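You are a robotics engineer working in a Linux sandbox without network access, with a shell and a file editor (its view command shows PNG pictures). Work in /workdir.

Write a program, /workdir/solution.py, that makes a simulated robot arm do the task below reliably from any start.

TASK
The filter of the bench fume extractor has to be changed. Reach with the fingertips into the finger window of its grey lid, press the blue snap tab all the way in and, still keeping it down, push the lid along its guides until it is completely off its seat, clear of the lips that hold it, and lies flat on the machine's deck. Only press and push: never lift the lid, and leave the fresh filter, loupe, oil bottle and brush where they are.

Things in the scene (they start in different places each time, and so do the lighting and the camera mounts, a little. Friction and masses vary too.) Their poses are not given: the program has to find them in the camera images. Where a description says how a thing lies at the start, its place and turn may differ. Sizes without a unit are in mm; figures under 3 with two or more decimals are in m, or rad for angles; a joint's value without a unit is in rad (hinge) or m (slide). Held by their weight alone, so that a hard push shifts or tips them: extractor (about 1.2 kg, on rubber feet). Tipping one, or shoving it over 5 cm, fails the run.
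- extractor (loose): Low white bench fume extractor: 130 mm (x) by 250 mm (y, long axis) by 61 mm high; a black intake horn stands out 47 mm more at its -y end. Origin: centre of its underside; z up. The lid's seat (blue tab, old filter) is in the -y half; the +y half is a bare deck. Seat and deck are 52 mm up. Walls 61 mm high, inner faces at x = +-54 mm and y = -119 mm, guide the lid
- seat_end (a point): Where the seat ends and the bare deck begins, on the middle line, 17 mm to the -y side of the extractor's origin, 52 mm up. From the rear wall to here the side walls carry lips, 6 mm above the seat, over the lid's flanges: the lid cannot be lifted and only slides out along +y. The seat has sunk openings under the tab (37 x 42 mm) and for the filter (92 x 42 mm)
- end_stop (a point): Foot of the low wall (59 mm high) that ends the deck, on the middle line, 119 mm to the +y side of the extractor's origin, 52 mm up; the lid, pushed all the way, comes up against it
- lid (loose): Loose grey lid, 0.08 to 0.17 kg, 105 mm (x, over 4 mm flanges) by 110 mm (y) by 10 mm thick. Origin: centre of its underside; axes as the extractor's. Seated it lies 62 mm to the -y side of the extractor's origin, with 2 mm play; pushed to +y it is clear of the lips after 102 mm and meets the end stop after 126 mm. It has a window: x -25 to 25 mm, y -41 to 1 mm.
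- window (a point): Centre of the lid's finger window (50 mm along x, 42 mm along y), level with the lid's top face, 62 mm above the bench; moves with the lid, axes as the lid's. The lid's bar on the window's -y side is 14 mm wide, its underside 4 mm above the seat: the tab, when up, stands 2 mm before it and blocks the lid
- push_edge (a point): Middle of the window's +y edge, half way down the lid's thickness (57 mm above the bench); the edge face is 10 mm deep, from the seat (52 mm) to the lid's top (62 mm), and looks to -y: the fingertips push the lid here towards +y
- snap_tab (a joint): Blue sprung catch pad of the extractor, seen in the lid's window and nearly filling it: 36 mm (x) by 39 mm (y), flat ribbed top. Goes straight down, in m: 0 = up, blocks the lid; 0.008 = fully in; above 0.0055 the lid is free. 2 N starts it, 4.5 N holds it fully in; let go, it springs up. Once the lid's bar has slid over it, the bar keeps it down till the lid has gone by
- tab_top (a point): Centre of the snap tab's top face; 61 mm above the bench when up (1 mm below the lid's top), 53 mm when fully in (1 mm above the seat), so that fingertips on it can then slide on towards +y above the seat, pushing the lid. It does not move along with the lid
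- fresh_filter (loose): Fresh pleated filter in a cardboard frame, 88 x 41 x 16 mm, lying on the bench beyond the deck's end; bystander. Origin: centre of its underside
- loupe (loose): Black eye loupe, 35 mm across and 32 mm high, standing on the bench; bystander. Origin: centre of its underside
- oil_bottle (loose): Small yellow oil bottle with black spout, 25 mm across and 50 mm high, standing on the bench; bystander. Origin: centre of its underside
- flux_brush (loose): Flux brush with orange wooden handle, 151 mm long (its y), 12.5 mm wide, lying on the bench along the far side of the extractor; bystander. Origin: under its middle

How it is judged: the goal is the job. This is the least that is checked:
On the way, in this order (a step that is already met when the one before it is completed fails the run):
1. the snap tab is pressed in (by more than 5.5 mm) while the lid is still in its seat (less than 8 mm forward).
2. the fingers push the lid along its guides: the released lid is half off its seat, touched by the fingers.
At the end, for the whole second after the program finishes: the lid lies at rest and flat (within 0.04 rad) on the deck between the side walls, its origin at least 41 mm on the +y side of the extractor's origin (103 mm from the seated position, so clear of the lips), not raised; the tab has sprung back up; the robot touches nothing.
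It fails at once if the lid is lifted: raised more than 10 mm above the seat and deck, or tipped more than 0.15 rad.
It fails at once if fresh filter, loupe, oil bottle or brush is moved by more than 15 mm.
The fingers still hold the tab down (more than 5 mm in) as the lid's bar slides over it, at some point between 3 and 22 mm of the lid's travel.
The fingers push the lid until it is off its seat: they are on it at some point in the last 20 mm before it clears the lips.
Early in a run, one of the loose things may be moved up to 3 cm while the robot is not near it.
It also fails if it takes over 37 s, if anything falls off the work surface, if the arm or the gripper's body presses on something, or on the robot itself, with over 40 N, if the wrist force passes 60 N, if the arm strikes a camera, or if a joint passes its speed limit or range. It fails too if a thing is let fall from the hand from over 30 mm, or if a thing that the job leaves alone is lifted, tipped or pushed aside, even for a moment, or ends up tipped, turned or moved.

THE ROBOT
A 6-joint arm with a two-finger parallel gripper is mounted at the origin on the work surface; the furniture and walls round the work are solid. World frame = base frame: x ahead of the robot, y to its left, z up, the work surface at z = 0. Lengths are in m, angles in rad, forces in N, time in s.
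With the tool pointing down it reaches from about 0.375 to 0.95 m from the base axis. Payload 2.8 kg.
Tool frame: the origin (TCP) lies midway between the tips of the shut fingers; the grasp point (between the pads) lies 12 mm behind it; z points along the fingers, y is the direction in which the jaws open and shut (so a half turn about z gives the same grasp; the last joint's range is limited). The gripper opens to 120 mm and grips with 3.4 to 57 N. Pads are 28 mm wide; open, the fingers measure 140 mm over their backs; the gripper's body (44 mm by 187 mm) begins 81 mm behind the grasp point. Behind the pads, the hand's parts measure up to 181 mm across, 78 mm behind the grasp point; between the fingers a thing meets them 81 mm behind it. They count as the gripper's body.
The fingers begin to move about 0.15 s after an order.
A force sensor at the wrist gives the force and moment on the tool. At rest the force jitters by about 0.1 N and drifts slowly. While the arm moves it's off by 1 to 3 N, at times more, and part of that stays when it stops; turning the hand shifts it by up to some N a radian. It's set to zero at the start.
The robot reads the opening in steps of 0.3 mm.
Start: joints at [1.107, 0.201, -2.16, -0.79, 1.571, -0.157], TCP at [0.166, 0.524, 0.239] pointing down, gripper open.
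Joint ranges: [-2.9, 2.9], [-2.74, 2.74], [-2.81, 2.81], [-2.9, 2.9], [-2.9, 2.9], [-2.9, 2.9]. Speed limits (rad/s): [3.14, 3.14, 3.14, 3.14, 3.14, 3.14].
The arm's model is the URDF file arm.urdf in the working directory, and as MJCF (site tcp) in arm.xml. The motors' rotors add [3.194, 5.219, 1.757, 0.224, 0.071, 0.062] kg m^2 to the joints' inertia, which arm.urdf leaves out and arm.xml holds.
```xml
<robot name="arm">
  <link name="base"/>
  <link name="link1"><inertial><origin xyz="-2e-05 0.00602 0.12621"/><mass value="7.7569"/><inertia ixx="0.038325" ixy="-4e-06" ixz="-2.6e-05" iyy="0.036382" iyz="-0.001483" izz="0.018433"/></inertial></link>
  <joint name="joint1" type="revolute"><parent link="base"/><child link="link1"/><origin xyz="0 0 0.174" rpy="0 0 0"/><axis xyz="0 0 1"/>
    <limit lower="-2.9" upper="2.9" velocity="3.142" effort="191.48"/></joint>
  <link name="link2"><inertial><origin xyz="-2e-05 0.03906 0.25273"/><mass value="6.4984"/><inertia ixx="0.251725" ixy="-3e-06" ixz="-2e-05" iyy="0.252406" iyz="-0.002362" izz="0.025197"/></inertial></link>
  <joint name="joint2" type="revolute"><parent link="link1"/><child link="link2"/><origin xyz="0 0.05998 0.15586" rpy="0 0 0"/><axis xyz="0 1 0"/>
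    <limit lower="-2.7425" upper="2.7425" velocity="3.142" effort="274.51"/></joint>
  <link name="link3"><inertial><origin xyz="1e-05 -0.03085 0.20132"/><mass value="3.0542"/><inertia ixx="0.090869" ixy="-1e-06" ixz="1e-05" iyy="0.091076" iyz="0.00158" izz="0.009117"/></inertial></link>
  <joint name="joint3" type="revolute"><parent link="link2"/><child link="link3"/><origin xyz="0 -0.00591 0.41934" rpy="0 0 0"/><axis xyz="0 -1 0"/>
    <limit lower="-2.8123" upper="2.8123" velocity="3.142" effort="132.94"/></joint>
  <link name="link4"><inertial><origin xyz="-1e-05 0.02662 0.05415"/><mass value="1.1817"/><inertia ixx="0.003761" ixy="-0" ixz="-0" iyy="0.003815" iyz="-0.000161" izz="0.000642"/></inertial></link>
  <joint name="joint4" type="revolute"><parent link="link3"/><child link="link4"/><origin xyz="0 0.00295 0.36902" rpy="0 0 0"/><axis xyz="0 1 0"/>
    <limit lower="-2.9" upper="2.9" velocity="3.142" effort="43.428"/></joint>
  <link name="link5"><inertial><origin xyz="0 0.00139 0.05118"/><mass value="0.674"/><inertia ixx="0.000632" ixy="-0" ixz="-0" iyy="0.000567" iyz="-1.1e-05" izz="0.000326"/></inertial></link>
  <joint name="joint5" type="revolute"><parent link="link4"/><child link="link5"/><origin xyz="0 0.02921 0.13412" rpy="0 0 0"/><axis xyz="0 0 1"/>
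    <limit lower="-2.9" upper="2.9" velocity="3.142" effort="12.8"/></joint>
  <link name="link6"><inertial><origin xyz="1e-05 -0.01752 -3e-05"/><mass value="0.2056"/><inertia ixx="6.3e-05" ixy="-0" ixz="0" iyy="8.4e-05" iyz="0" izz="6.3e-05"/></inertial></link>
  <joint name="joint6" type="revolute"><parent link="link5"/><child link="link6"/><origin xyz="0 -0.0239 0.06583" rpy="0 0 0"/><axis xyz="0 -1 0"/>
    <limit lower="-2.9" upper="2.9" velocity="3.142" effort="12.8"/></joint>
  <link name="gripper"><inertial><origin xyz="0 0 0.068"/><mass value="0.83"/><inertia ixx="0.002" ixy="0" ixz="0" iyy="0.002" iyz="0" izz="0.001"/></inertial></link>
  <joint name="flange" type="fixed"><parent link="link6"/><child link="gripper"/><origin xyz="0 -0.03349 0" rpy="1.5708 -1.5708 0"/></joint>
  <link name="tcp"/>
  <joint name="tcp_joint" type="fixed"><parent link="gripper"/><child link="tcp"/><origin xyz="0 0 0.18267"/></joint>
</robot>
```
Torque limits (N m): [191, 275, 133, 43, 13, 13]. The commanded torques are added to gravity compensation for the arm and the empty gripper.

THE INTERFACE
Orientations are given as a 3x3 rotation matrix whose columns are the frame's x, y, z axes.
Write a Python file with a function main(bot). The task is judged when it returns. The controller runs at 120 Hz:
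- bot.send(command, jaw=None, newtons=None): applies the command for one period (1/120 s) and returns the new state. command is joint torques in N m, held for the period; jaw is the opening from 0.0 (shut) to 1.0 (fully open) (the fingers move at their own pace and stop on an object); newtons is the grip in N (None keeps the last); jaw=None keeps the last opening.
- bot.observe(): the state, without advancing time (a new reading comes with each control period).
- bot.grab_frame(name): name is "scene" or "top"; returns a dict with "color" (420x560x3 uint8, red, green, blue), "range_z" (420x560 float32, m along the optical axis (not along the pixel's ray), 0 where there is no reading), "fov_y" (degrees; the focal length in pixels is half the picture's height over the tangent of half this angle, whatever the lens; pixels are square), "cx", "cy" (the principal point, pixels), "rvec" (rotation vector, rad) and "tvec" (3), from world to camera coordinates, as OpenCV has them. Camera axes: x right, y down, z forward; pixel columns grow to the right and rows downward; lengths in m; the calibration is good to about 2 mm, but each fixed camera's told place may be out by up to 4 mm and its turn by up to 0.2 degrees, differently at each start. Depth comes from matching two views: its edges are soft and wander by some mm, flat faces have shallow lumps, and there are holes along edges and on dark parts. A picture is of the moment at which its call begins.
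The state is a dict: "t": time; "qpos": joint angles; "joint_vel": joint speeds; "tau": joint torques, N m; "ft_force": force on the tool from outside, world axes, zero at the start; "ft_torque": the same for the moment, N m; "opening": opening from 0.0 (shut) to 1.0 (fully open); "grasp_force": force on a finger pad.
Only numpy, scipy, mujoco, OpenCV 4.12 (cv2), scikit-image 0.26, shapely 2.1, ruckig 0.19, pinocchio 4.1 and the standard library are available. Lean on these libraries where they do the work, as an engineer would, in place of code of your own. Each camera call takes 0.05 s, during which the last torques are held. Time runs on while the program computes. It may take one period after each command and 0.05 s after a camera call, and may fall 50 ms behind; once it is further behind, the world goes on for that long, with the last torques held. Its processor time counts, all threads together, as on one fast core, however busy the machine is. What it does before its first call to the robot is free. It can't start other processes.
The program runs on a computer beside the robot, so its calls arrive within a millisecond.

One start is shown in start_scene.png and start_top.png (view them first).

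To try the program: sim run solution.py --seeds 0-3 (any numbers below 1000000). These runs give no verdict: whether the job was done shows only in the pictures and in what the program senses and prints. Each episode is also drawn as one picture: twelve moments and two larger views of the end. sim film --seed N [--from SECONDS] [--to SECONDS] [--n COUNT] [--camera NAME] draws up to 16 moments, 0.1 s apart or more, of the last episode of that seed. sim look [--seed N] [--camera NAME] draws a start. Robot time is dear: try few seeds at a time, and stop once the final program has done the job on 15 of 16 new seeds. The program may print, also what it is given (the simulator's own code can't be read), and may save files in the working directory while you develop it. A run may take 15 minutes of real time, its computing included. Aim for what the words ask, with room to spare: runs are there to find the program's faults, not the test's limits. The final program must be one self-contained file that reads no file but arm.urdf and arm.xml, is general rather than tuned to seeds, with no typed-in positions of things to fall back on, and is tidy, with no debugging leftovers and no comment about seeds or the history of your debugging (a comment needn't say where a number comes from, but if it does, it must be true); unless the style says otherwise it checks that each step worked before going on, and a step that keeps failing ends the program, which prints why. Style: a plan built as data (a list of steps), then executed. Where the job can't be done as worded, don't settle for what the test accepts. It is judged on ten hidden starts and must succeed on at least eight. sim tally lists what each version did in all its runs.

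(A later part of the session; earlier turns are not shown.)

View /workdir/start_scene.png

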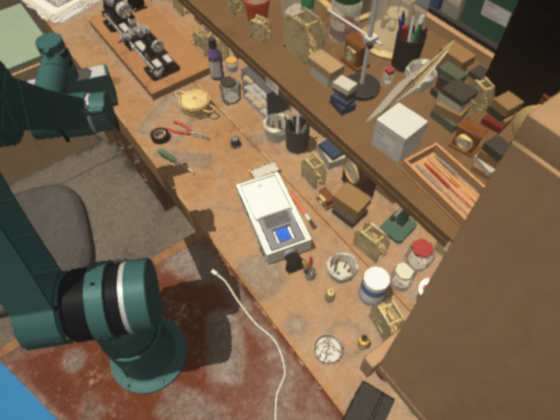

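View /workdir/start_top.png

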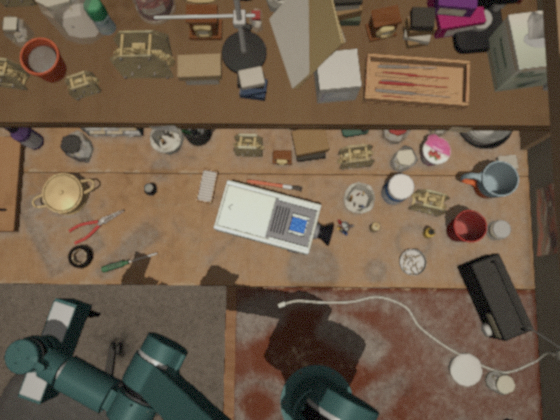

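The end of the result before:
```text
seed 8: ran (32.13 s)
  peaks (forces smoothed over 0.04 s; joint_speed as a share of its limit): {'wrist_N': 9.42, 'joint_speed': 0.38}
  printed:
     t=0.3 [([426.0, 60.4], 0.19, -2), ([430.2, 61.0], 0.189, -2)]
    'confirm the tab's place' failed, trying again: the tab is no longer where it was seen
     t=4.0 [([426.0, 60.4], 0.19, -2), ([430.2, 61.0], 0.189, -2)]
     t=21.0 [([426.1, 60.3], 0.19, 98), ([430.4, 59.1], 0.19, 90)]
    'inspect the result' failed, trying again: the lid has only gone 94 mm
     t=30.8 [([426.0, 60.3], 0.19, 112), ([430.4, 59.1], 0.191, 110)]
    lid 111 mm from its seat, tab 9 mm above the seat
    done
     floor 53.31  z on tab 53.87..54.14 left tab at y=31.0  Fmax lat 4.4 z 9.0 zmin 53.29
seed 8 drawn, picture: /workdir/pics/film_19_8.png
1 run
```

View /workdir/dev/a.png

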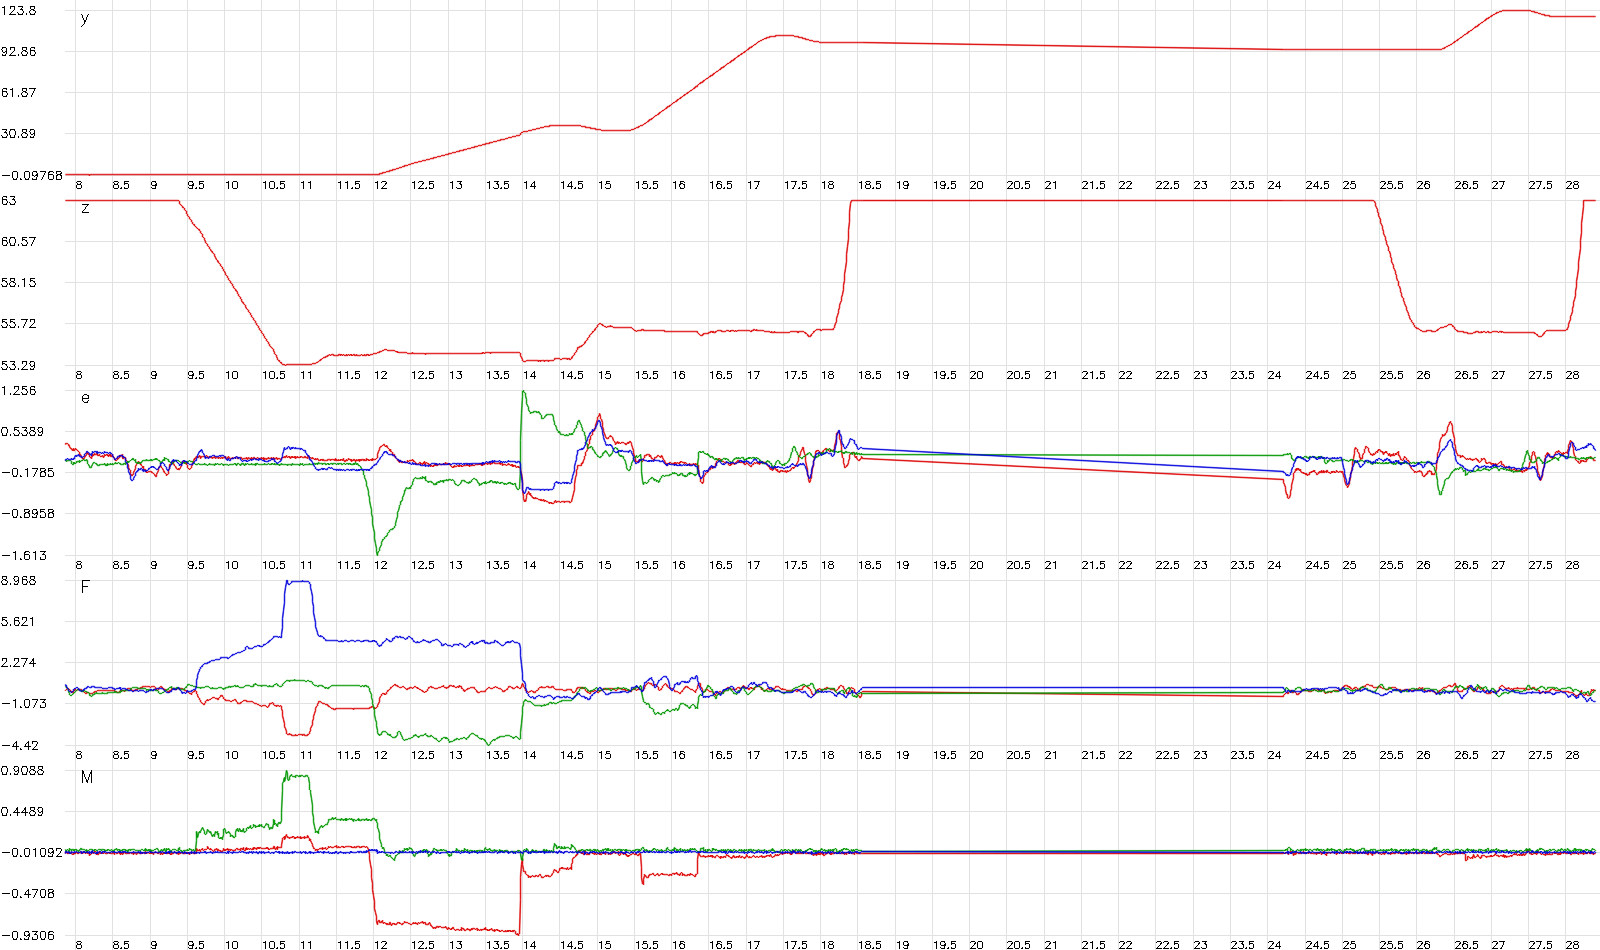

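```bash
cd /workdir; cat solution.py
```

```bash
cd /workdir; sim run solution.py --seeds 100-107 | grep -v printed
```

```text
"""Release the snap tab of the fume extractor and slide its lid onto the deck.

The job is the list PLAN near the end of the file. Every step checks its own
result. After a failure its recovery steps are run and it is tried again; a
step that keeps failing ends the program, which prints why.
"""
from dataclasses import dataclass, field
from typing import Callable

import cv2
import mujoco
import numpy as np
from ruckig import InputParameter, Ruckig, Trajectory

cv2.setNumThreads(1)

DT = 1 / 120

# Extractor and lid, in m. y is counted along the extractor from the tab's centre.
BODY_SIZE = np.array([0.130, 0.250])
BODY_CENTRE_Y = 0.0815
TAB_AREA = 0.036 * 0.039
TAB_TOP_Z = 0.061
TAB_STROKE = 0.008
LID_Y = (-0.0355, 0.0745)       # seated
WINDOW_Y = (-0.0215, 0.0205)    # seated
WINDOW_HALF_WIDTH = 0.025
LID_CLEAR, LID_STOP = 0.103, 0.126    # travel from the seat


class StepFailed(Exception):
    """A step did not have the result it should."""


class GiveUp(Exception):
    """A step kept failing."""


def require(condition, why):
    if not condition:
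        raise StepFailed(why)


@dataclass
class Frame:
    """Level frame at the tab's centre, with the extractor's axes."""
    xy: np.ndarray
    yaw: float

    @property
    def axes(self):
        c, s = np.cos(self.yaw), np.sin(self.yaw)
        return np.array([[c, -s, 0], [s, c, 0], [0, 0, 1]])

    def point(self, x, y, z):
        """World position of local x, y at height z above the bench."""
        return np.stack(np.broadcast_arrays(x, y, z), -1) @ self.axes.T + [*self.xy, 0]

    def local(self, point):
        return (point - [*self.xy, 0]) @ self.axes


# ---------------------------------------------------------------- perception

class View:
    """One camera picture, with the means to see it from straight above."""
    CELL = 0.002

    def __init__(self, picture):
        self.red, _, self.blue = cv2.split(picture["color"].astype(np.float32))
        depth = picture["range_z"]
        rows, cols = depth.shape
        self.focal = rows / 2 / np.tan(np.radians(picture["fov_y"]) / 2)
        self.centre = np.array([picture["cx"], picture["cy"]])
        self.rotation = cv2.Rodrigues(np.asarray(picture["rvec"], float))[0]
        self.eye = -self.rotation.T @ np.ravel(picture["tvec"])
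        u = (np.arange(cols) - self.centre[0]) / self.focal
        v = (np.arange(rows)[:, None] - self.centre[1]) / self.focal
        up = self.rotation[:, 2]
        height = self.eye[2] + depth * (u * up[0] + v * up[1] + up[2])
        self.height = np.where(depth > 0, height, 0).astype(np.float32)

    def on_top_plane(self, pixels):
        """World xy where the pixels' rays meet the level of the tab's top."""
        pixels = np.atleast_2d(pixels)
        rays = np.c_[(pixels - self.centre) / self.focal, np.ones(len(pixels))] @ self.rotation
        return self.eye[:2] + rays[:, :2] * (TAB_TOP_Z - self.eye[2]) / rays[:, 2:]

    def plan_view(self, image, frame, x_range, y_range):
        """The image resampled on a grid in the frame, and the grid's x and y."""
        x, y = np.meshgrid(*(np.arange(lo, hi + 1e-6, self.CELL) for lo, hi in (x_range, y_range)))
        seen = (frame.point(x, y, TAB_TOP_Z) - self.eye) @ self.rotation.T
        pixels = (seen[..., :2] / seen[..., 2:] * self.focal + self.centre).astype(np.float32)
        return cv2.remap(image, pixels, None, cv2.INTER_LINEAR), x, y

    def tab_candidates(self):
        """World xy of the blue patches that have the tab's height and size."""
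        blueness = (self.blue - self.red) / (self.blue + self.red + 20)
        mask = (blueness > 0.18) & (np.abs(self.height - TAB_TOP_Z) < 0.025)
        mask = cv2.morphologyEx(mask.astype(np.uint8), cv2.MORPH_CLOSE, np.ones((3, 3)))
        _, _, stats, centroids = cv2.connectedComponentsWithStats(mask)
        found = []
        for area, pixel in zip(stats[1:, cv2.CC_STAT_AREA], centroids[1:]):
            xy, right, down = self.on_top_plane(pixel + [[0, 0], [1, 0], [0, 1]])
            if 0.6 < area * abs(np.linalg.det([right - xy, down - xy])) / TAB_AREA < 1.5:
                found.append(xy)
        return found

    def body_yaw(self, tab_xy):
        """Rough yaw of the box round the tab, or None if it is not the extractor."""
        span = (-0.26, 0.26)
        height, x, _ = self.plan_view(cv2.medianBlur(self.height, 5), Frame(tab_xy, 0), span, span)
        mask = (np.abs(height - 0.058) < 0.018).astype(np.uint8)
        disc = cv2.getStructuringElement(cv2.MORPH_ELLIPSE, (31, 31))
        labels = cv2.connectedComponents(cv2.morphologyEx(mask, cv2.MORPH_OPEN, disc))[1]
        label = labels[len(x) // 2, len(x) // 2]
        if label == 0:
            return None
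        cells = cv2.findNonZero((labels == label).astype(np.uint8))
        corners = cv2.boxPoints(cv2.minAreaRect(cells)) * self.CELL + span[0]
        short, long = sorted((corners[1] - corners[0], corners[2] - corners[1]), key=np.linalg.norm)
        size = np.linalg.norm([short, long], axis=1)
        centre = corners.mean(0)
        along = long / size[1] * np.sign(long @ centre)
        if np.any(np.abs(size - BODY_SIZE) > 0.03) or np.linalg.norm(centre - along * BODY_CENTRE_Y) > 0.02:
            return None
        return float(np.arctan2(-along[0], along[1]))

    def sharpen_yaw(self, tab_xy, yaw):
        """The yaw nearby at which the machine's edges line up best with the grid."""
        turns = np.linspace(-0.08, 0.08, 17)
        scores = []
        for turn in turns:
            image = self.plan_view(self.blue, Frame(tab_xy, yaw + turn), (-0.072, 0.072), (-0.04, 0.2))[0]
            scores.append(np.sum(np.diff(image.mean(0)) ** 2))
        best = int(np.clip(np.argmax(scores), 2, len(turns) - 3))
        a, b, _ = np.polyfit(turns[best - 2:best + 3], scores[best - 2:best + 3], 2)
        return yaw + float(np.clip(-b / (2 * a), turns[best - 1], turns[best + 1]))

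    def find_extractor(self):
        """The extractor's frame, or None if it is not in sight."""
        for xy in self.tab_candidates():
            yaw = self.body_yaw(xy)
            if yaw is not None:
                return Frame(xy, self.sharpen_yaw(xy, yaw))
        return None

    def lid_travel(self, frame):
        """How far the lid is from its seat: best match of a dark plate with a light window."""
        margin, first = 0.004, -0.010
        image, x, y = self.plan_view(self.blue, frame, (-0.044, 0.044),
                                     (LID_Y[0] - margin + first, LID_Y[1] + margin + LID_STOP + 0.010))
        y = y - first
        window = (np.abs(x) < WINDOW_HALF_WIDTH) & (y > WINDOW_Y[0]) & (y < WINDOW_Y[1])
        light = window | (y < LID_Y[0] - 1e-6) | (y > LID_Y[1] + 1e-6)
        pattern = light[y[:, 0] < LID_Y[1] + margin + 1e-6].astype(np.float32)
        match = cv2.matchTemplate(image, pattern, cv2.TM_CCOEFF_NORMED).ravel()
        return first + self.CELL * int(np.argmax(match))

    def level(self, frame, half_width, y_range):
        """Median height of a patch on the extractor's middle line."""
        return float(np.median(self.plan_view(self.height, frame, (-half_width, half_width), y_range)[0]))

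    def tab_rise(self, frame):
        """Height of the tab over the bare seat on either side of it."""
        sides = [Frame(frame.point(x, 0, 0)[:2], frame.yaw) for x in (-0.034, 0.034)]
        seat = np.mean([self.level(side, 0.006, (-0.016, 0.016)) for side in sides])
        return self.level(frame, 0.010, (-0.010, 0.010)) - seat


# ------------------------------------------------------------------- control

class Arm:
    """Position control of the arm, with the fingers shut and pointing down."""
    FRICTION = np.array([10.0, 16.6, 8.0, 3.0, 0.95, 0.8])
    KP, KD, KI = 2200.0, 75.0, 9000.0    # per unit of rotor inertia
    BLEND = 8.0                          # 1/s, pull of the joint reading on the motor angle
    GIVE_FORCE, GIVE_RATE = 5.5, 0.004   # N, and m/s per N above it

    def __init__(self, bot, model):
        self.bot, self.model, self.data = bot, model, mujoco.MjData(model)
        self.state = bot.observe()
        self.q_ref = self.state["qpos"].copy()
        self.motor_q = self.q_ref.copy()
        self.integral = np.zeros(6)
        self.smooth_force, self.force_zero = np.zeros(3), np.zeros(3)

    def kinematics(self, q):
        """TCP position, orientation and Jacobian."""
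        self.data.qpos[:] = q
        mujoco.mj_kinematics(self.model, self.data)
        mujoco.mj_comPos(self.model, self.data)
        jacobian = np.zeros((6, 6))
        site = self.data.site("tcp")
        mujoco.mj_jacSite(self.model, self.data, jacobian[:3], jacobian[3:], site.id)
        return site.xpos.copy(), site.xmat.reshape(3, 3).copy(), jacobian

    def solve(self, position, rotation, q):
        """Joint angles near q for a TCP pose and the Jacobian there, or None."""
        for _ in range(60):
            p, r, jacobian = self.kinematics(q)
            error = np.r_[position - p, cv2.Rodrigues(rotation @ r.T)[0].ravel()]
            if np.abs(error).max() < 1e-6:
                inside = np.all(np.abs(q) < self.model.jnt_range[:, 1] - 0.05)
                return (q, jacobian) if inside else None
            step = np.linalg.solve(jacobian, error)
            q = q + step * min(1, 0.3 / np.abs(step).max())
        return None

    @property
    def tcp(self):
        return self.kinematics(self.state["qpos"])[0]

    @property
    def force(self):
        return self.smooth_force - self.force_zero

    def servo(self, q, speed=np.zeros(6), acceleration=np.zeros(6)):
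        """One control period. The joints are springy, so the stiff loop acts on the
        motor angle: the integrated joint speed, drawn slowly to the joint reading."""
        self.q_ref = q
        measured_speed = self.state["joint_vel"]
        self.motor_q += DT * (measured_speed + self.BLEND * (self.state["qpos"] - self.motor_q))
        error = q - self.motor_q
        rotor = self.model.dof_armature
        self.integral = np.clip(self.integral + DT * self.KI * rotor * error, -self.FRICTION, self.FRICTION)
        self.data.qpos[:], self.data.qvel[:], self.data.qacc[:] = q, speed, acceleration
        mujoco.mj_inverse(self.model, self.data)
        torque = (self.data.qfrc_inverse + self.integral
                  + rotor * (self.KP * error + self.KD * (speed - measured_speed))
                  + 0.9 * self.FRICTION * np.tanh((speed + 4 * error) / 0.003))
        self.state = self.bot.send(torque, jaw=0.0, newtons=20.0)
        self.smooth_force += 0.25 * (self.state["ft_force"] - self.smooth_force)

    def hold(self, seconds):
        """Stand still; returns the mean force of the second half of the wait."""
        forces = []
        for _ in range(round(seconds / DT)):
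            self.servo(self.q_ref)
            forces.append(self.force)
        return np.mean(forces[len(forces) // 2:], axis=0)

    def tare(self):
        self.force_zero = self.force_zero + self.hold(0.4)

    def relax(self):
        """Leave the arm to gravity compensation and joint friction, for taking pictures."""
        self.hold(0.15)
        self.integral[:] = 0
        self.state = self.bot.send(np.zeros(6))

    @staticmethod
    def profile(distance, speed, acceleration):
        """Distance, speed and acceleration, period by period, of a smooth move."""
        request, trajectory = InputParameter(1), Trajectory(1)
        request.current_position, request.target_position = [0.0], [distance]
        request.max_velocity, request.max_acceleration = [speed], [acceleration]
        request.max_jerk = [acceleration / 0.17]
        Ruckig(1).calculate(request, trajectory)
        for t in np.arange(DT, trajectory.duration + DT, DT):
            yield np.ravel(trajectory.at_time(min(t, trajectory.duration)))

    def swing(self, goal):
        """Straight move in joint space, through free air."""
        start = self.q_ref
        distance = np.abs(goal - start).max()
        if distance > 1e-5:
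            direction = (goal - start) / distance
            for s, v, a in self.profile(distance, 1.2, 2.5):
                self.servo(start + s * direction, v * direction, a * direction)

    def glide(self, goal, speed, stop=lambda: False, give=0.0):
        """Straight move of the TCP; returns False if stop() ended it early.
        Under more than GIVE_FORCE from below, the path yields upwards by at most `give`."""
        start, rotation, _ = self.kinematics(self.q_ref)
        distance = np.linalg.norm(goal - start)
        direction = (goal - start) / max(distance, 1e-9)
        rise = 0.0
        for s, v, a in self.profile(distance, speed, 4 * speed):
            previous = rise
            rise = np.clip(rise + DT * self.GIVE_RATE * max(self.force[2] - self.GIVE_FORCE, -0.2), 0, give)
            solution = self.solve(start + s * direction + [0, 0, rise], rotation, self.q_ref)
            require(solution is not None, "the path is out of the arm's reach")
            q, jacobian = solution
            along, up = np.linalg.solve(jacobian, np.c_[np.r_[direction, 0, 0, 0], np.eye(6)[2]]).T
            self.servo(q, v * along + (rise - previous) / DT * up, a * along)
            if stop():
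                return False
        return True


# --------------------------------------------------------------------- steps

class Job:
    """The steps of the job and what they have learnt so far."""
    CAMERAS = ("top", "scene")
    FINGER_REACH = 0.011    # from the TCP to the back of a shut finger
    TRAVEL_Z = 0.12
    MAX_FORCE = 11.0        # N, sideways or upwards, while moving in or near the lid

    def __init__(self, bot, model):
        self.bot, self.arm = bot, Arm(bot, model)
        self.park_q = self.arm.q_ref.copy()
        self.frame = None       # the extractor
        self.sightings = {}     # the extractor as each camera has it
        self.travel = 0.0       # of the lid from its seat
        self.floor_z = TAB_TOP_Z - TAB_STROKE    # TCP height with the tab fully in

    def look(self, camera):
        view = View(self.bot.grab_frame(camera))
        self.arm.state = self.bot.observe()
        return view

    def guarded_move(self, goal, speed, give=0.0):
        """Straight move that fails if anything resists too much."""
        arm = self.arm
        arrived = arm.glide(goal, speed, lambda: max(np.hypot(*arm.force[:2]), arm.force[2]) > self.MAX_FORCE, give)
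        require(arrived, f"the fingers are blocked (force {arm.force.round(1)} N)")
        require(np.linalg.norm(arm.tcp - goal) < 0.004, "the fingers fell behind their path")

    def back_off(self):
        """Take the fingers off the window's edge."""
        self.arm.glide(self.arm.tcp + self.frame.axes @ [0, -0.005, 0], 0.03)

    def park(self):
        """Take the hand out of the window and the arm out of the cameras' way."""
        arm = self.arm
        if arm.tcp[2] < TAB_TOP_Z - 0.002:
            self.back_off()
        if arm.tcp[2] < self.TRAVEL_Z - 0.005:
            arm.glide(np.r_[arm.tcp[:2], self.TRAVEL_Z], 0.08)
        arm.swing(self.park_q)
        arm.relax()
        require(np.abs(arm.state["qpos"] - self.park_q).max() < 0.03, "the arm did not reach its parking place")

    def survey(self):
        """Measure the extractor's pose and the lid's travel; returns the views that show them."""
        views = {camera: self.look(camera) for camera in self.CAMERAS}
        self.sightings = {camera: frame for camera, view in views.items() if (frame := view.find_extractor())}
        require(self.sightings, "no camera shows the extractor with its blue tab")
        places = np.array([frame.xy for frame in self.sightings.values()])
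        require(np.ptp(places, axis=0).max() < 0.02, "the cameras disagree on where the tab is")
        heading = sum(np.exp(1j * frame.yaw) for frame in self.sightings.values())
        self.frame = Frame(places.mean(0), float(np.angle(heading)))
        seen = [(views[camera], frame) for camera, frame in self.sightings.items()]
        self.travel = np.mean([view.lid_travel(frame) for view, frame in seen])
        return seen

    def find(self):
        """Find the extractor, with its lid still seated."""
        self.survey()
        require(abs(self.travel) < 0.008, f"the lid is {1000 * self.travel:.0f} mm from its seat")
        self.travel = 0.0

    def approach(self, y):
        """Bring the shut fingers over the extractor, jaws along its length."""
        arm, goal = self.arm, self.frame.point(0, y, self.TRAVEL_Z)
        hands = (self.frame.axes @ np.diag([-side, side, -1]) for side in (1, -1))
        options = [found[0] for hand in hands if (found := arm.solve(goal, hand, arm.q_ref))]
        require(options, "the extractor is out of reach")
        arm.swing(min(options, key=lambda q: abs(q[5])))
        arm.tare()
        arm.relax()
        require(np.linalg.norm(arm.tcp - goal) < 0.003, "the hand did not arrive over the extractor")
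        require(arm.state["opening"] < 0.03, "the fingers did not shut")

    def confirm(self):
        """With the hand now close by, check that the extractor has not been moved."""
        still_there = any(np.linalg.norm(xy - before.xy) < 0.0025
                          for camera, before in self.sightings.items()
                          for xy in self.look(camera).tab_candidates())
        require(still_there, "the tab is no longer where it was seen")

    def hover(self, clearance):
        """Stop just above the middle of the lid's window."""
        self.guarded_move(self.frame.point(0, self.travel, TAB_TOP_Z + 0.03), 0.12)
        self.guarded_move(self.frame.point(0, self.travel, TAB_TOP_Z + clearance), 0.06)
        self.arm.tare()

    def press(self, force, ease, speed):
        """Press the tab onto its stop, then take the load off the stop: dragging the
        rubber tips along a hard stop bends the wrist down onto it and locks them."""
        arm, xy = self.arm, self.arm.tcp[:2]
        bottom = TAB_TOP_Z - TAB_STROKE
        met_nothing = arm.glide(np.r_[xy, bottom - 0.004], speed, lambda: arm.force[2] > force)
        require(not met_nothing, "the fingers met no stop at the tab's place")
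        arm.hold(0.15)
        z = arm.tcp[2]
        require(z < bottom + 0.002, f"the fingers stopped {1000 * (z - bottom):.1f} mm short of the tab's stroke")
        self.floor_z = z
        arm.glide(np.r_[xy, z + ease], speed)
        require(arm.hold(0.2)[2] > 2.0, "the tab is not pushing back on the fingers")

    def rise(self, height, speed):
        """Go to a height above the pressed tab, backing away so as not to drag the lid up."""
        y = self.frame.local(self.arm.tcp)[1] - 0.004
        self.guarded_move(self.frame.point(0, y, self.floor_z + height), speed)

    def lower(self, height, speed):
        """Go down into the window of a lid that has already left the tab."""
        self.guarded_move(self.frame.point(0, self.travel, self.floor_z + height), speed)

    def push(self, travel, height, speed, give=0.0):
        """Slide the lid to the given travel, ending at a height above the pressed tab."""
        y = travel + WINDOW_Y[1] - self.FINGER_REACH
        self.guarded_move(self.frame.point(0, y, self.floor_z + height), speed, give)
        self.travel = travel

    def inspect(self, margin):
        """Check that the lid lies on the deck, clear of the lips, and that the tab is up."""
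        seen = self.survey()
        grille = (WINDOW_Y[1] + self.travel + 0.006, LID_Y[1] + self.travel - 0.006)
        lid_z = np.mean([view.level(frame, 0.04, grille) - view.level(frame, 0.01, (-0.01, 0.01))
                         for view, frame in seen])
        tab_rise = np.mean([view.tab_rise(frame) for view, frame in seen])
        require(self.travel > LID_CLEAR + margin, f"the lid has only gone {1000 * self.travel:.0f} mm")
        require(tab_rise > 0.005, "the tab has not sprung back up")
        require(lid_z < 0.008, "the lid is not lying on the deck")
        print(f"lid {1000 * self.travel:.0f} mm from its seat, tab {1000 * tab_rise:.0f} mm above the seat")


# ---------------------------------------------------------------------- plan

@dataclass
class Step:
    name: str
    action: Callable
    arguments: dict = field(default_factory=dict)
    recovery: tuple = ()    # steps to run before this one is tried again


ATTEMPTS = 3
TAB_PRESS = dict(force=7.0, ease=0.0007, speed=0.007)
PUSH_HEIGHT = 0.002    # above the pressed tab, to pass over the seat's openings

PARK = Step("park the arm", Job.park)
BACK_OFF = Step("back off", Job.back_off)
FIND = Step("find the extractor", Job.find, recovery=(PARK,))
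APPROACH = Step("bring the hand over the deck", Job.approach, dict(y=0.10))
CONFIRM = Step("confirm the tab's place", Job.confirm, recovery=(PARK, FIND, APPROACH))
HOVER = Step("go to the window", Job.hover, dict(clearance=0.006))
PRESS = Step("press the tab", Job.press, TAB_PRESS, recovery=(PARK, FIND, APPROACH, CONFIRM, HOVER))
UNLATCH = Step("slide the lid's bar over the pressed tab", Job.push,
               dict(travel=0.027, height=TAB_PRESS["ease"], speed=0.015, give=0.0007),
               recovery=(BACK_OFF, Step("press the tab again", Job.press, TAB_PRESS)))
RISE = Step("rise a little, away from the lid's edge", Job.rise, dict(height=PUSH_HEIGHT, speed=0.015))
PUSH_OFF = Step("push the lid onto the deck", Job.push,
                dict(travel=(LID_CLEAR + LID_STOP) / 2, height=PUSH_HEIGHT, speed=0.04), recovery=(BACK_OFF,))
REENTER = Step("go back into the window", Job.lower, dict(height=PUSH_HEIGHT, speed=0.015))
INSPECT = Step("inspect the result", Job.inspect, dict(margin=0.003),
               recovery=(APPROACH, HOVER, REENTER, PUSH_OFF, PARK))

PLAN = [PARK, FIND, APPROACH, CONFIRM, HOVER, PRESS, UNLATCH, RISE, PUSH_OFF, PARK, INSPECT]


def execute(job, steps):
    for step in steps:
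        for attempt in range(1, ATTEMPTS + 1):
            try:
                step.action(job, **step.arguments)
                break
            except StepFailed as failure:
                if attempt == ATTEMPTS:
                    raise GiveUp(f"'{step.name}' failed {ATTEMPTS} times: {failure}") from None
                print(f"'{step.name}' failed, trying again: {failure}")
            execute(job, step.recovery)


def main(bot):
    model = mujoco.MjModel.from_xml_path("arm.xml")
    model.opt.gravity[:] = 0    # the robot compensates gravity itself
    job = Job(bot, model)
    try:
        execute(job, PLAN)
        print("done")
    except GiveUp as reason:
        print(f"giving up: {reason}")
        job.park()
```

```text
seed 100: ran (19.03 s)
  peaks (forces smoothed over 0.04 s; joint_speed as a share of its limit): {'wrist_N': 10.53, 'joint_speed': 0.38}
    lid 109 mm from its seat, tab 10 mm above the seat
    done
seed 101: ran (18.71 s)
  peaks (forces smoothed over 0.04 s; joint_speed as a share of its limit): {'wrist_N': 10.31, 'joint_speed': 0.36}
    lid 115 mm from its seat, tab 10 mm above the seat
    done
seed 102: ran (18.96 s)
  peaks (forces smoothed over 0.04 s; joint_speed as a share of its limit): {'wrist_N': 10.22, 'joint_speed': 0.38}
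    lid 113 mm from its seat, tab 11 mm above the seat
    done
seed 103: ran (19.02 s, 0.05 s of it while the program computed)
  peaks (forces smoothed over 0.04 s; joint_speed as a share of its limit): {'wrist_N': 10.25, 'joint_speed': 0.38}
    lid 113 mm from its seat, tab 9 mm above the seat
    done
seed 104: ran (18.88 s)
  peaks (forces smoothed over 0.04 s; joint_speed as a share of its limit): {'wrist_N': 9.8, 'joint_speed': 0.38}
    lid 110 mm from its seat, tab 10 mm above the seat
    done
seed 105: ran (18.81 s)
  peaks (forces smoothed over 0.04 s; joint_speed as a share of its limit): {'wrist_N': 9.58, 'joint_speed': 0.38}
    lid 117 mm from its seat, tab 10 mm above the seat
    done
seed 106: ran (18.93 s)
  peaks (forces smoothed over 0.04 s; joint_speed as a share of its limit): {'wrist_N': 8.86, 'joint_speed': 0.38}
    lid 113 mm from its seat, tab 10 mm above the seat
    done
seed 107: ran (18.88 s)
  peaks (forces smoothed over 0.04 s; joint_speed as a share of its limit): {'wrist_N': 9.99, 'joint_speed': 0.38}
    lid 110 mm from its seat, tab 9 mm above the seat
    done
seed 100 drawn, picture: /workdir/pics/film_27_100.png
seed 101 drawn, picture: /workdir/pics/film_27_101.png
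seed 102 drawn, picture: /workdir/pics/film_27_102.png
seed 103 drawn, picture: /workdir/pics/film_27_103.png
seed 104 drawn, picture: /workdir/pics/film_27_104.png
seed 105 drawn, picture: /workdir/pics/film_27_105.png
seed 106 drawn, picture: /workdir/pics/film_27_106.png
seed 107 drawn, picture: /workdir/pics/film_27_107.png
8 run
```

```bash
cd /workdir; sim run solution.py --seeds 108-115 | grep -v -e printed -e drawn; python - <<'E'
import cv2,glob,numpy as np
T=[]
for s in range(100,116):
    im=cv2.imread(sorted(glob.glob('pics/film_*_%d.png'%s))[-1])
    c=cv2.resize(im[820:1000,110:470],None,fx=1.4,fy=1.4,interpolation=cv2.INTER_CUBIC);cv2.putText(c,str(s),(4,240),0,.7,(255,255,255),2);T.append(c)
cv2.imwrite('dev/a.png',np.vstack([np.hstack(T[i:i+4]) for i in range(0,16,4)]))
T=[]
for s in range(100,116):
    im=cv2.imread(sorted(glob.glob('pics/film_*_%d.png'%s))[-1])
    a=im[55:185,90:230];b=im[505:635,990:1130]
    T.append(cv2.resize(np.hstack([a,b,cv2.absdiff(a,b)]),None,fx=1.2,fy=1.2))
cv2.imwrite('dev/b.png',np.vstack([np.hstack(T[i:i+4]) for i in range(0,16,4)]))
E
sim tally
```

View /workdir/dev/a.png

View /workdir/dev/b.png

```text
seed 108: ran (19.22 s)
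  peaks (forces smoothed over 0.04 s; joint_speed as a share of its limit): {'wrist_N': 9.98, 'joint_speed': 0.38}
    lid 109 mm from its seat, tab 7 mm above the seat
    done
seed 109: ran (18.79 s)
  peaks (forces smoothed over 0.04 s; joint_speed as a share of its limit): {'wrist_N': 10.14, 'joint_speed': 0.38}
    lid 111 mm from its seat, tab 9 mm above the seat
    done
seed 110: ran (18.92 s)
  peaks (forces smoothed over 0.04 s; joint_speed as a share of its limit): {'wrist_N': 10.4, 'joint_speed': 0.38}
    lid 109 mm from its seat, tab 8 mm above the seat
    done
seed 111: ran (19.09 s)
  peaks (forces smoothed over 0.04 s; joint_speed as a share of its limit): {'wrist_N': 9.79, 'joint_speed': 0.38}
    lid 112 mm from its seat, tab 8 mm above the seat
    done
seed 112: ran (18.97 s)
  peaks (forces smoothed over 0.04 s; joint_speed as a share of its limit): {'wrist_N': 10.05, 'joint_speed': 0.38}
    lid 113 mm from its seat, tab 8 mm above the seat
    done
seed 113: ran (19.05 s)
  peaks (forces smoothed over 0.04 s; joint_speed as a share of its limit): {'wrist_N': 9.5, 'joint_speed': 0.38}
    lid 116 mm from its seat, tab 9 mm above the seat
    done
seed 114: ran (18.98 s)
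  peaks (forces smoothed over 0.04 s; joint_speed as a share of its limit): {'wrist_N': 9.0, 'joint_speed': 0.38}
    lid 116 mm from its seat, tab 9 mm above the seat
    done
seed 115: ran (18.99 s)
  peaks (forces smoothed over 0.04 s; joint_speed as a share of its limit): {'wrist_N': 9.67, 'joint_speed': 0.38}
    lid 110 mm from its seat, tab 9 mm above the seat
    done
8 run
version 1, dev/grab.py: 6 runs, on seeds 0-5; peak wrist force 1 N, highest fall 0 mm, largest shift of a thing to be left alone 0 mm
version 2, dev/ctl.py: 1 runs, on seeds 0; peak wrist force 0 N, highest fall 0 mm, largest shift of a thing to be left alone 0 mm
version 3, dev/ctl.py: 1 runs, on seeds 0; peak wrist force 1 N, highest fall 0 mm, largest shift of a thing to be left alone 0 mm
version 4, solution.py: 1 runs, on seeds 1; peak wrist force 10 N, highest fall 0 mm, largest shift of a thing to be left alone 0 mm
version 5, dev/logged.py: 6 runs, on seeds 2-7; peak wrist force 16 N, highest fall 0 mm, largest shift of a thing to be left alone 0 mm
version 6, dev/logged.py: 3 runs, on seeds 2,4-5; peak wrist force 11 N, highest fall 0 mm, largest shift of a thing to be left alone 0 mm
version 7, dev/faults.py: 1 runs, on seeds 8; peak wrist force 9 N, highest fall 0 mm, largest shift of a thing to be left alone 0 mm
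version 8, solution.py as it stands: 16 runs, on seeds 100-115; peak wrist force 10 N, highest fall 0 mm, largest shift of a thing to be left alone 0 mm
```

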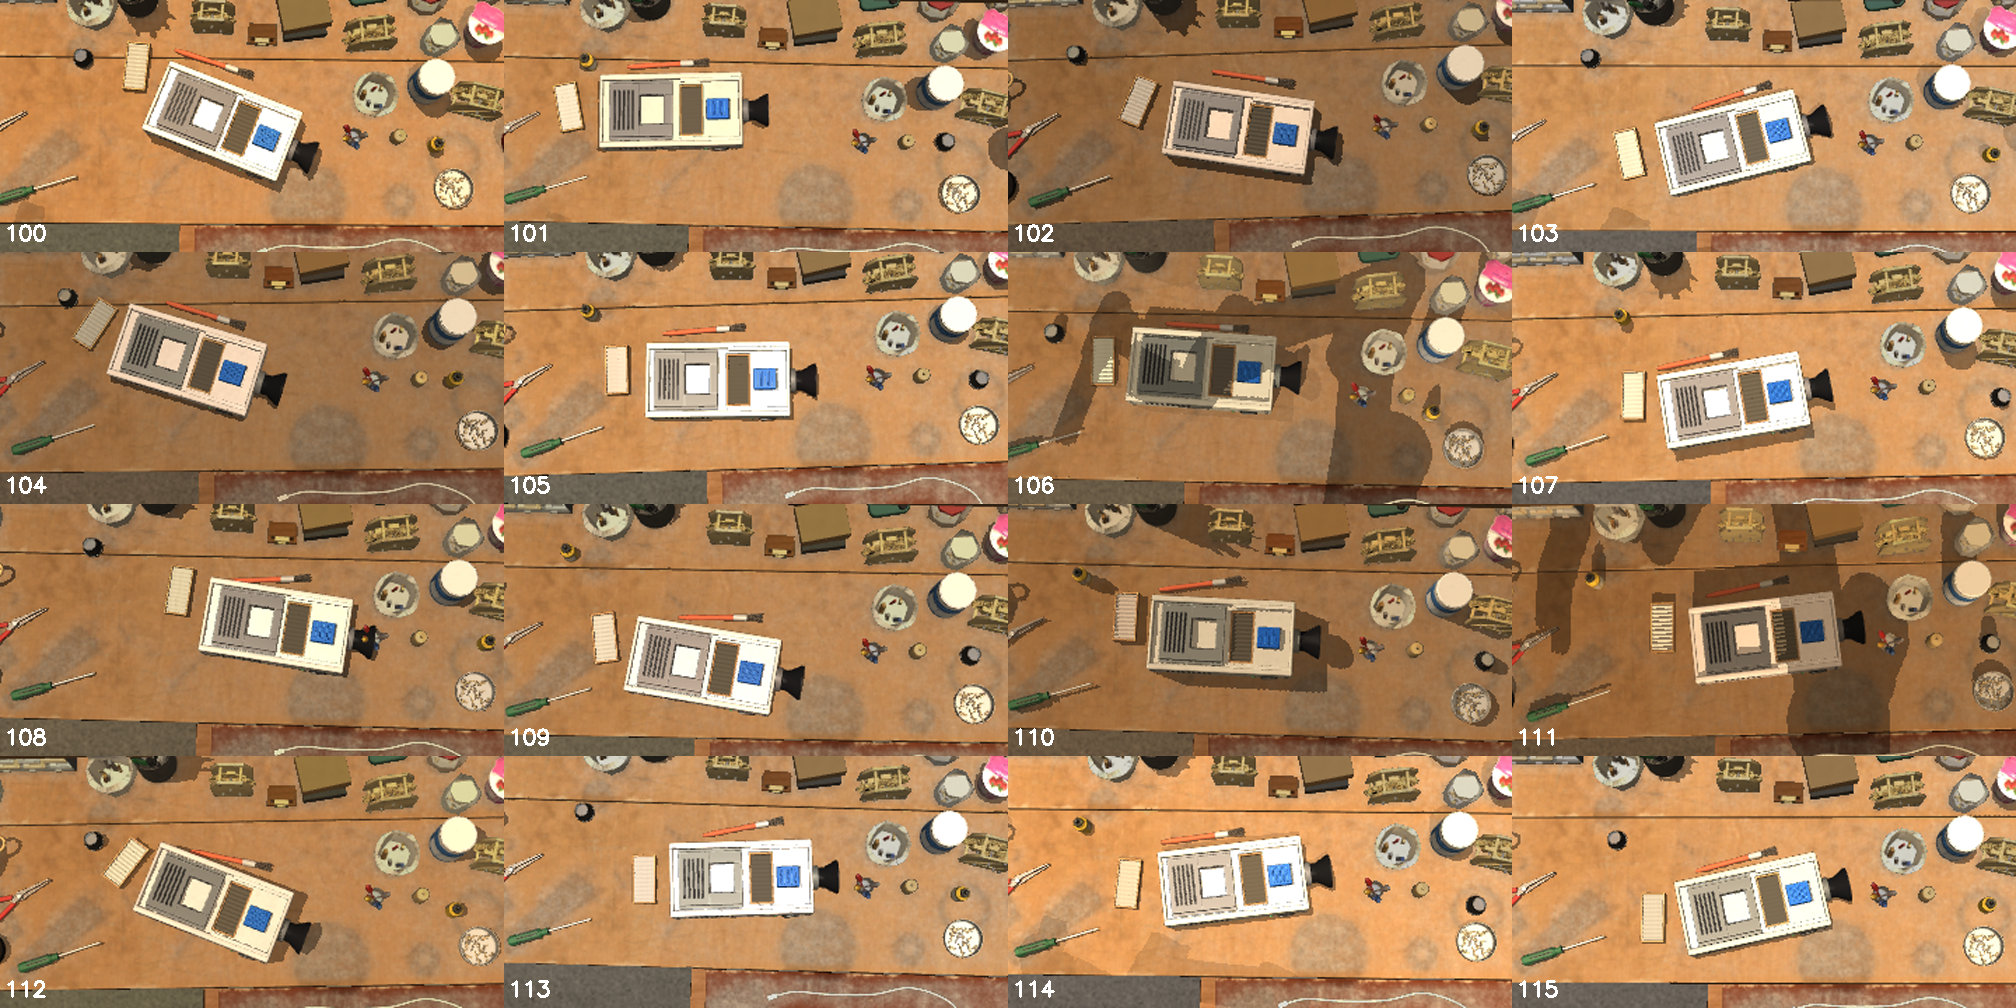

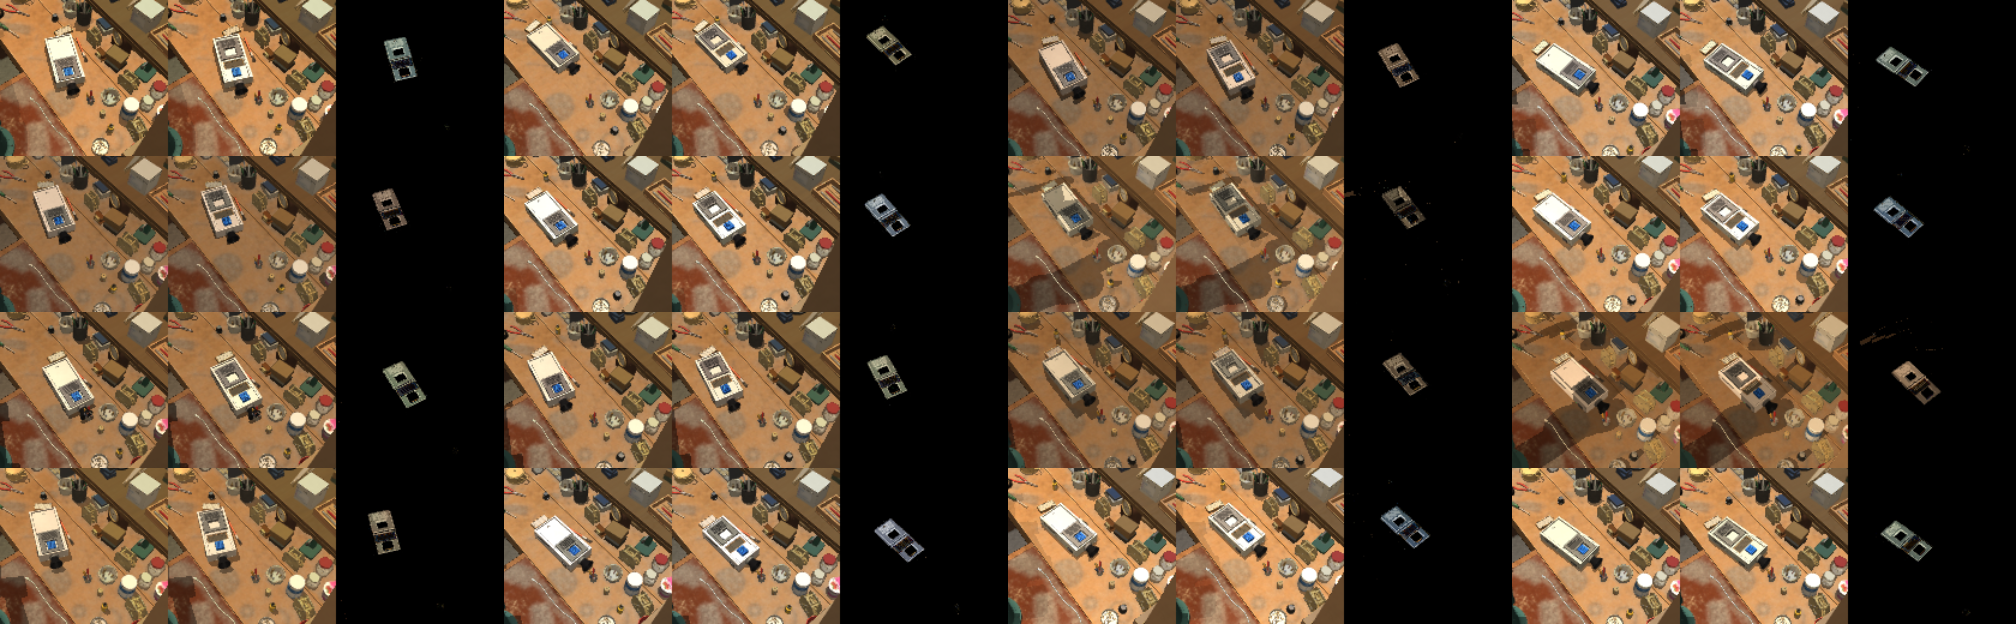

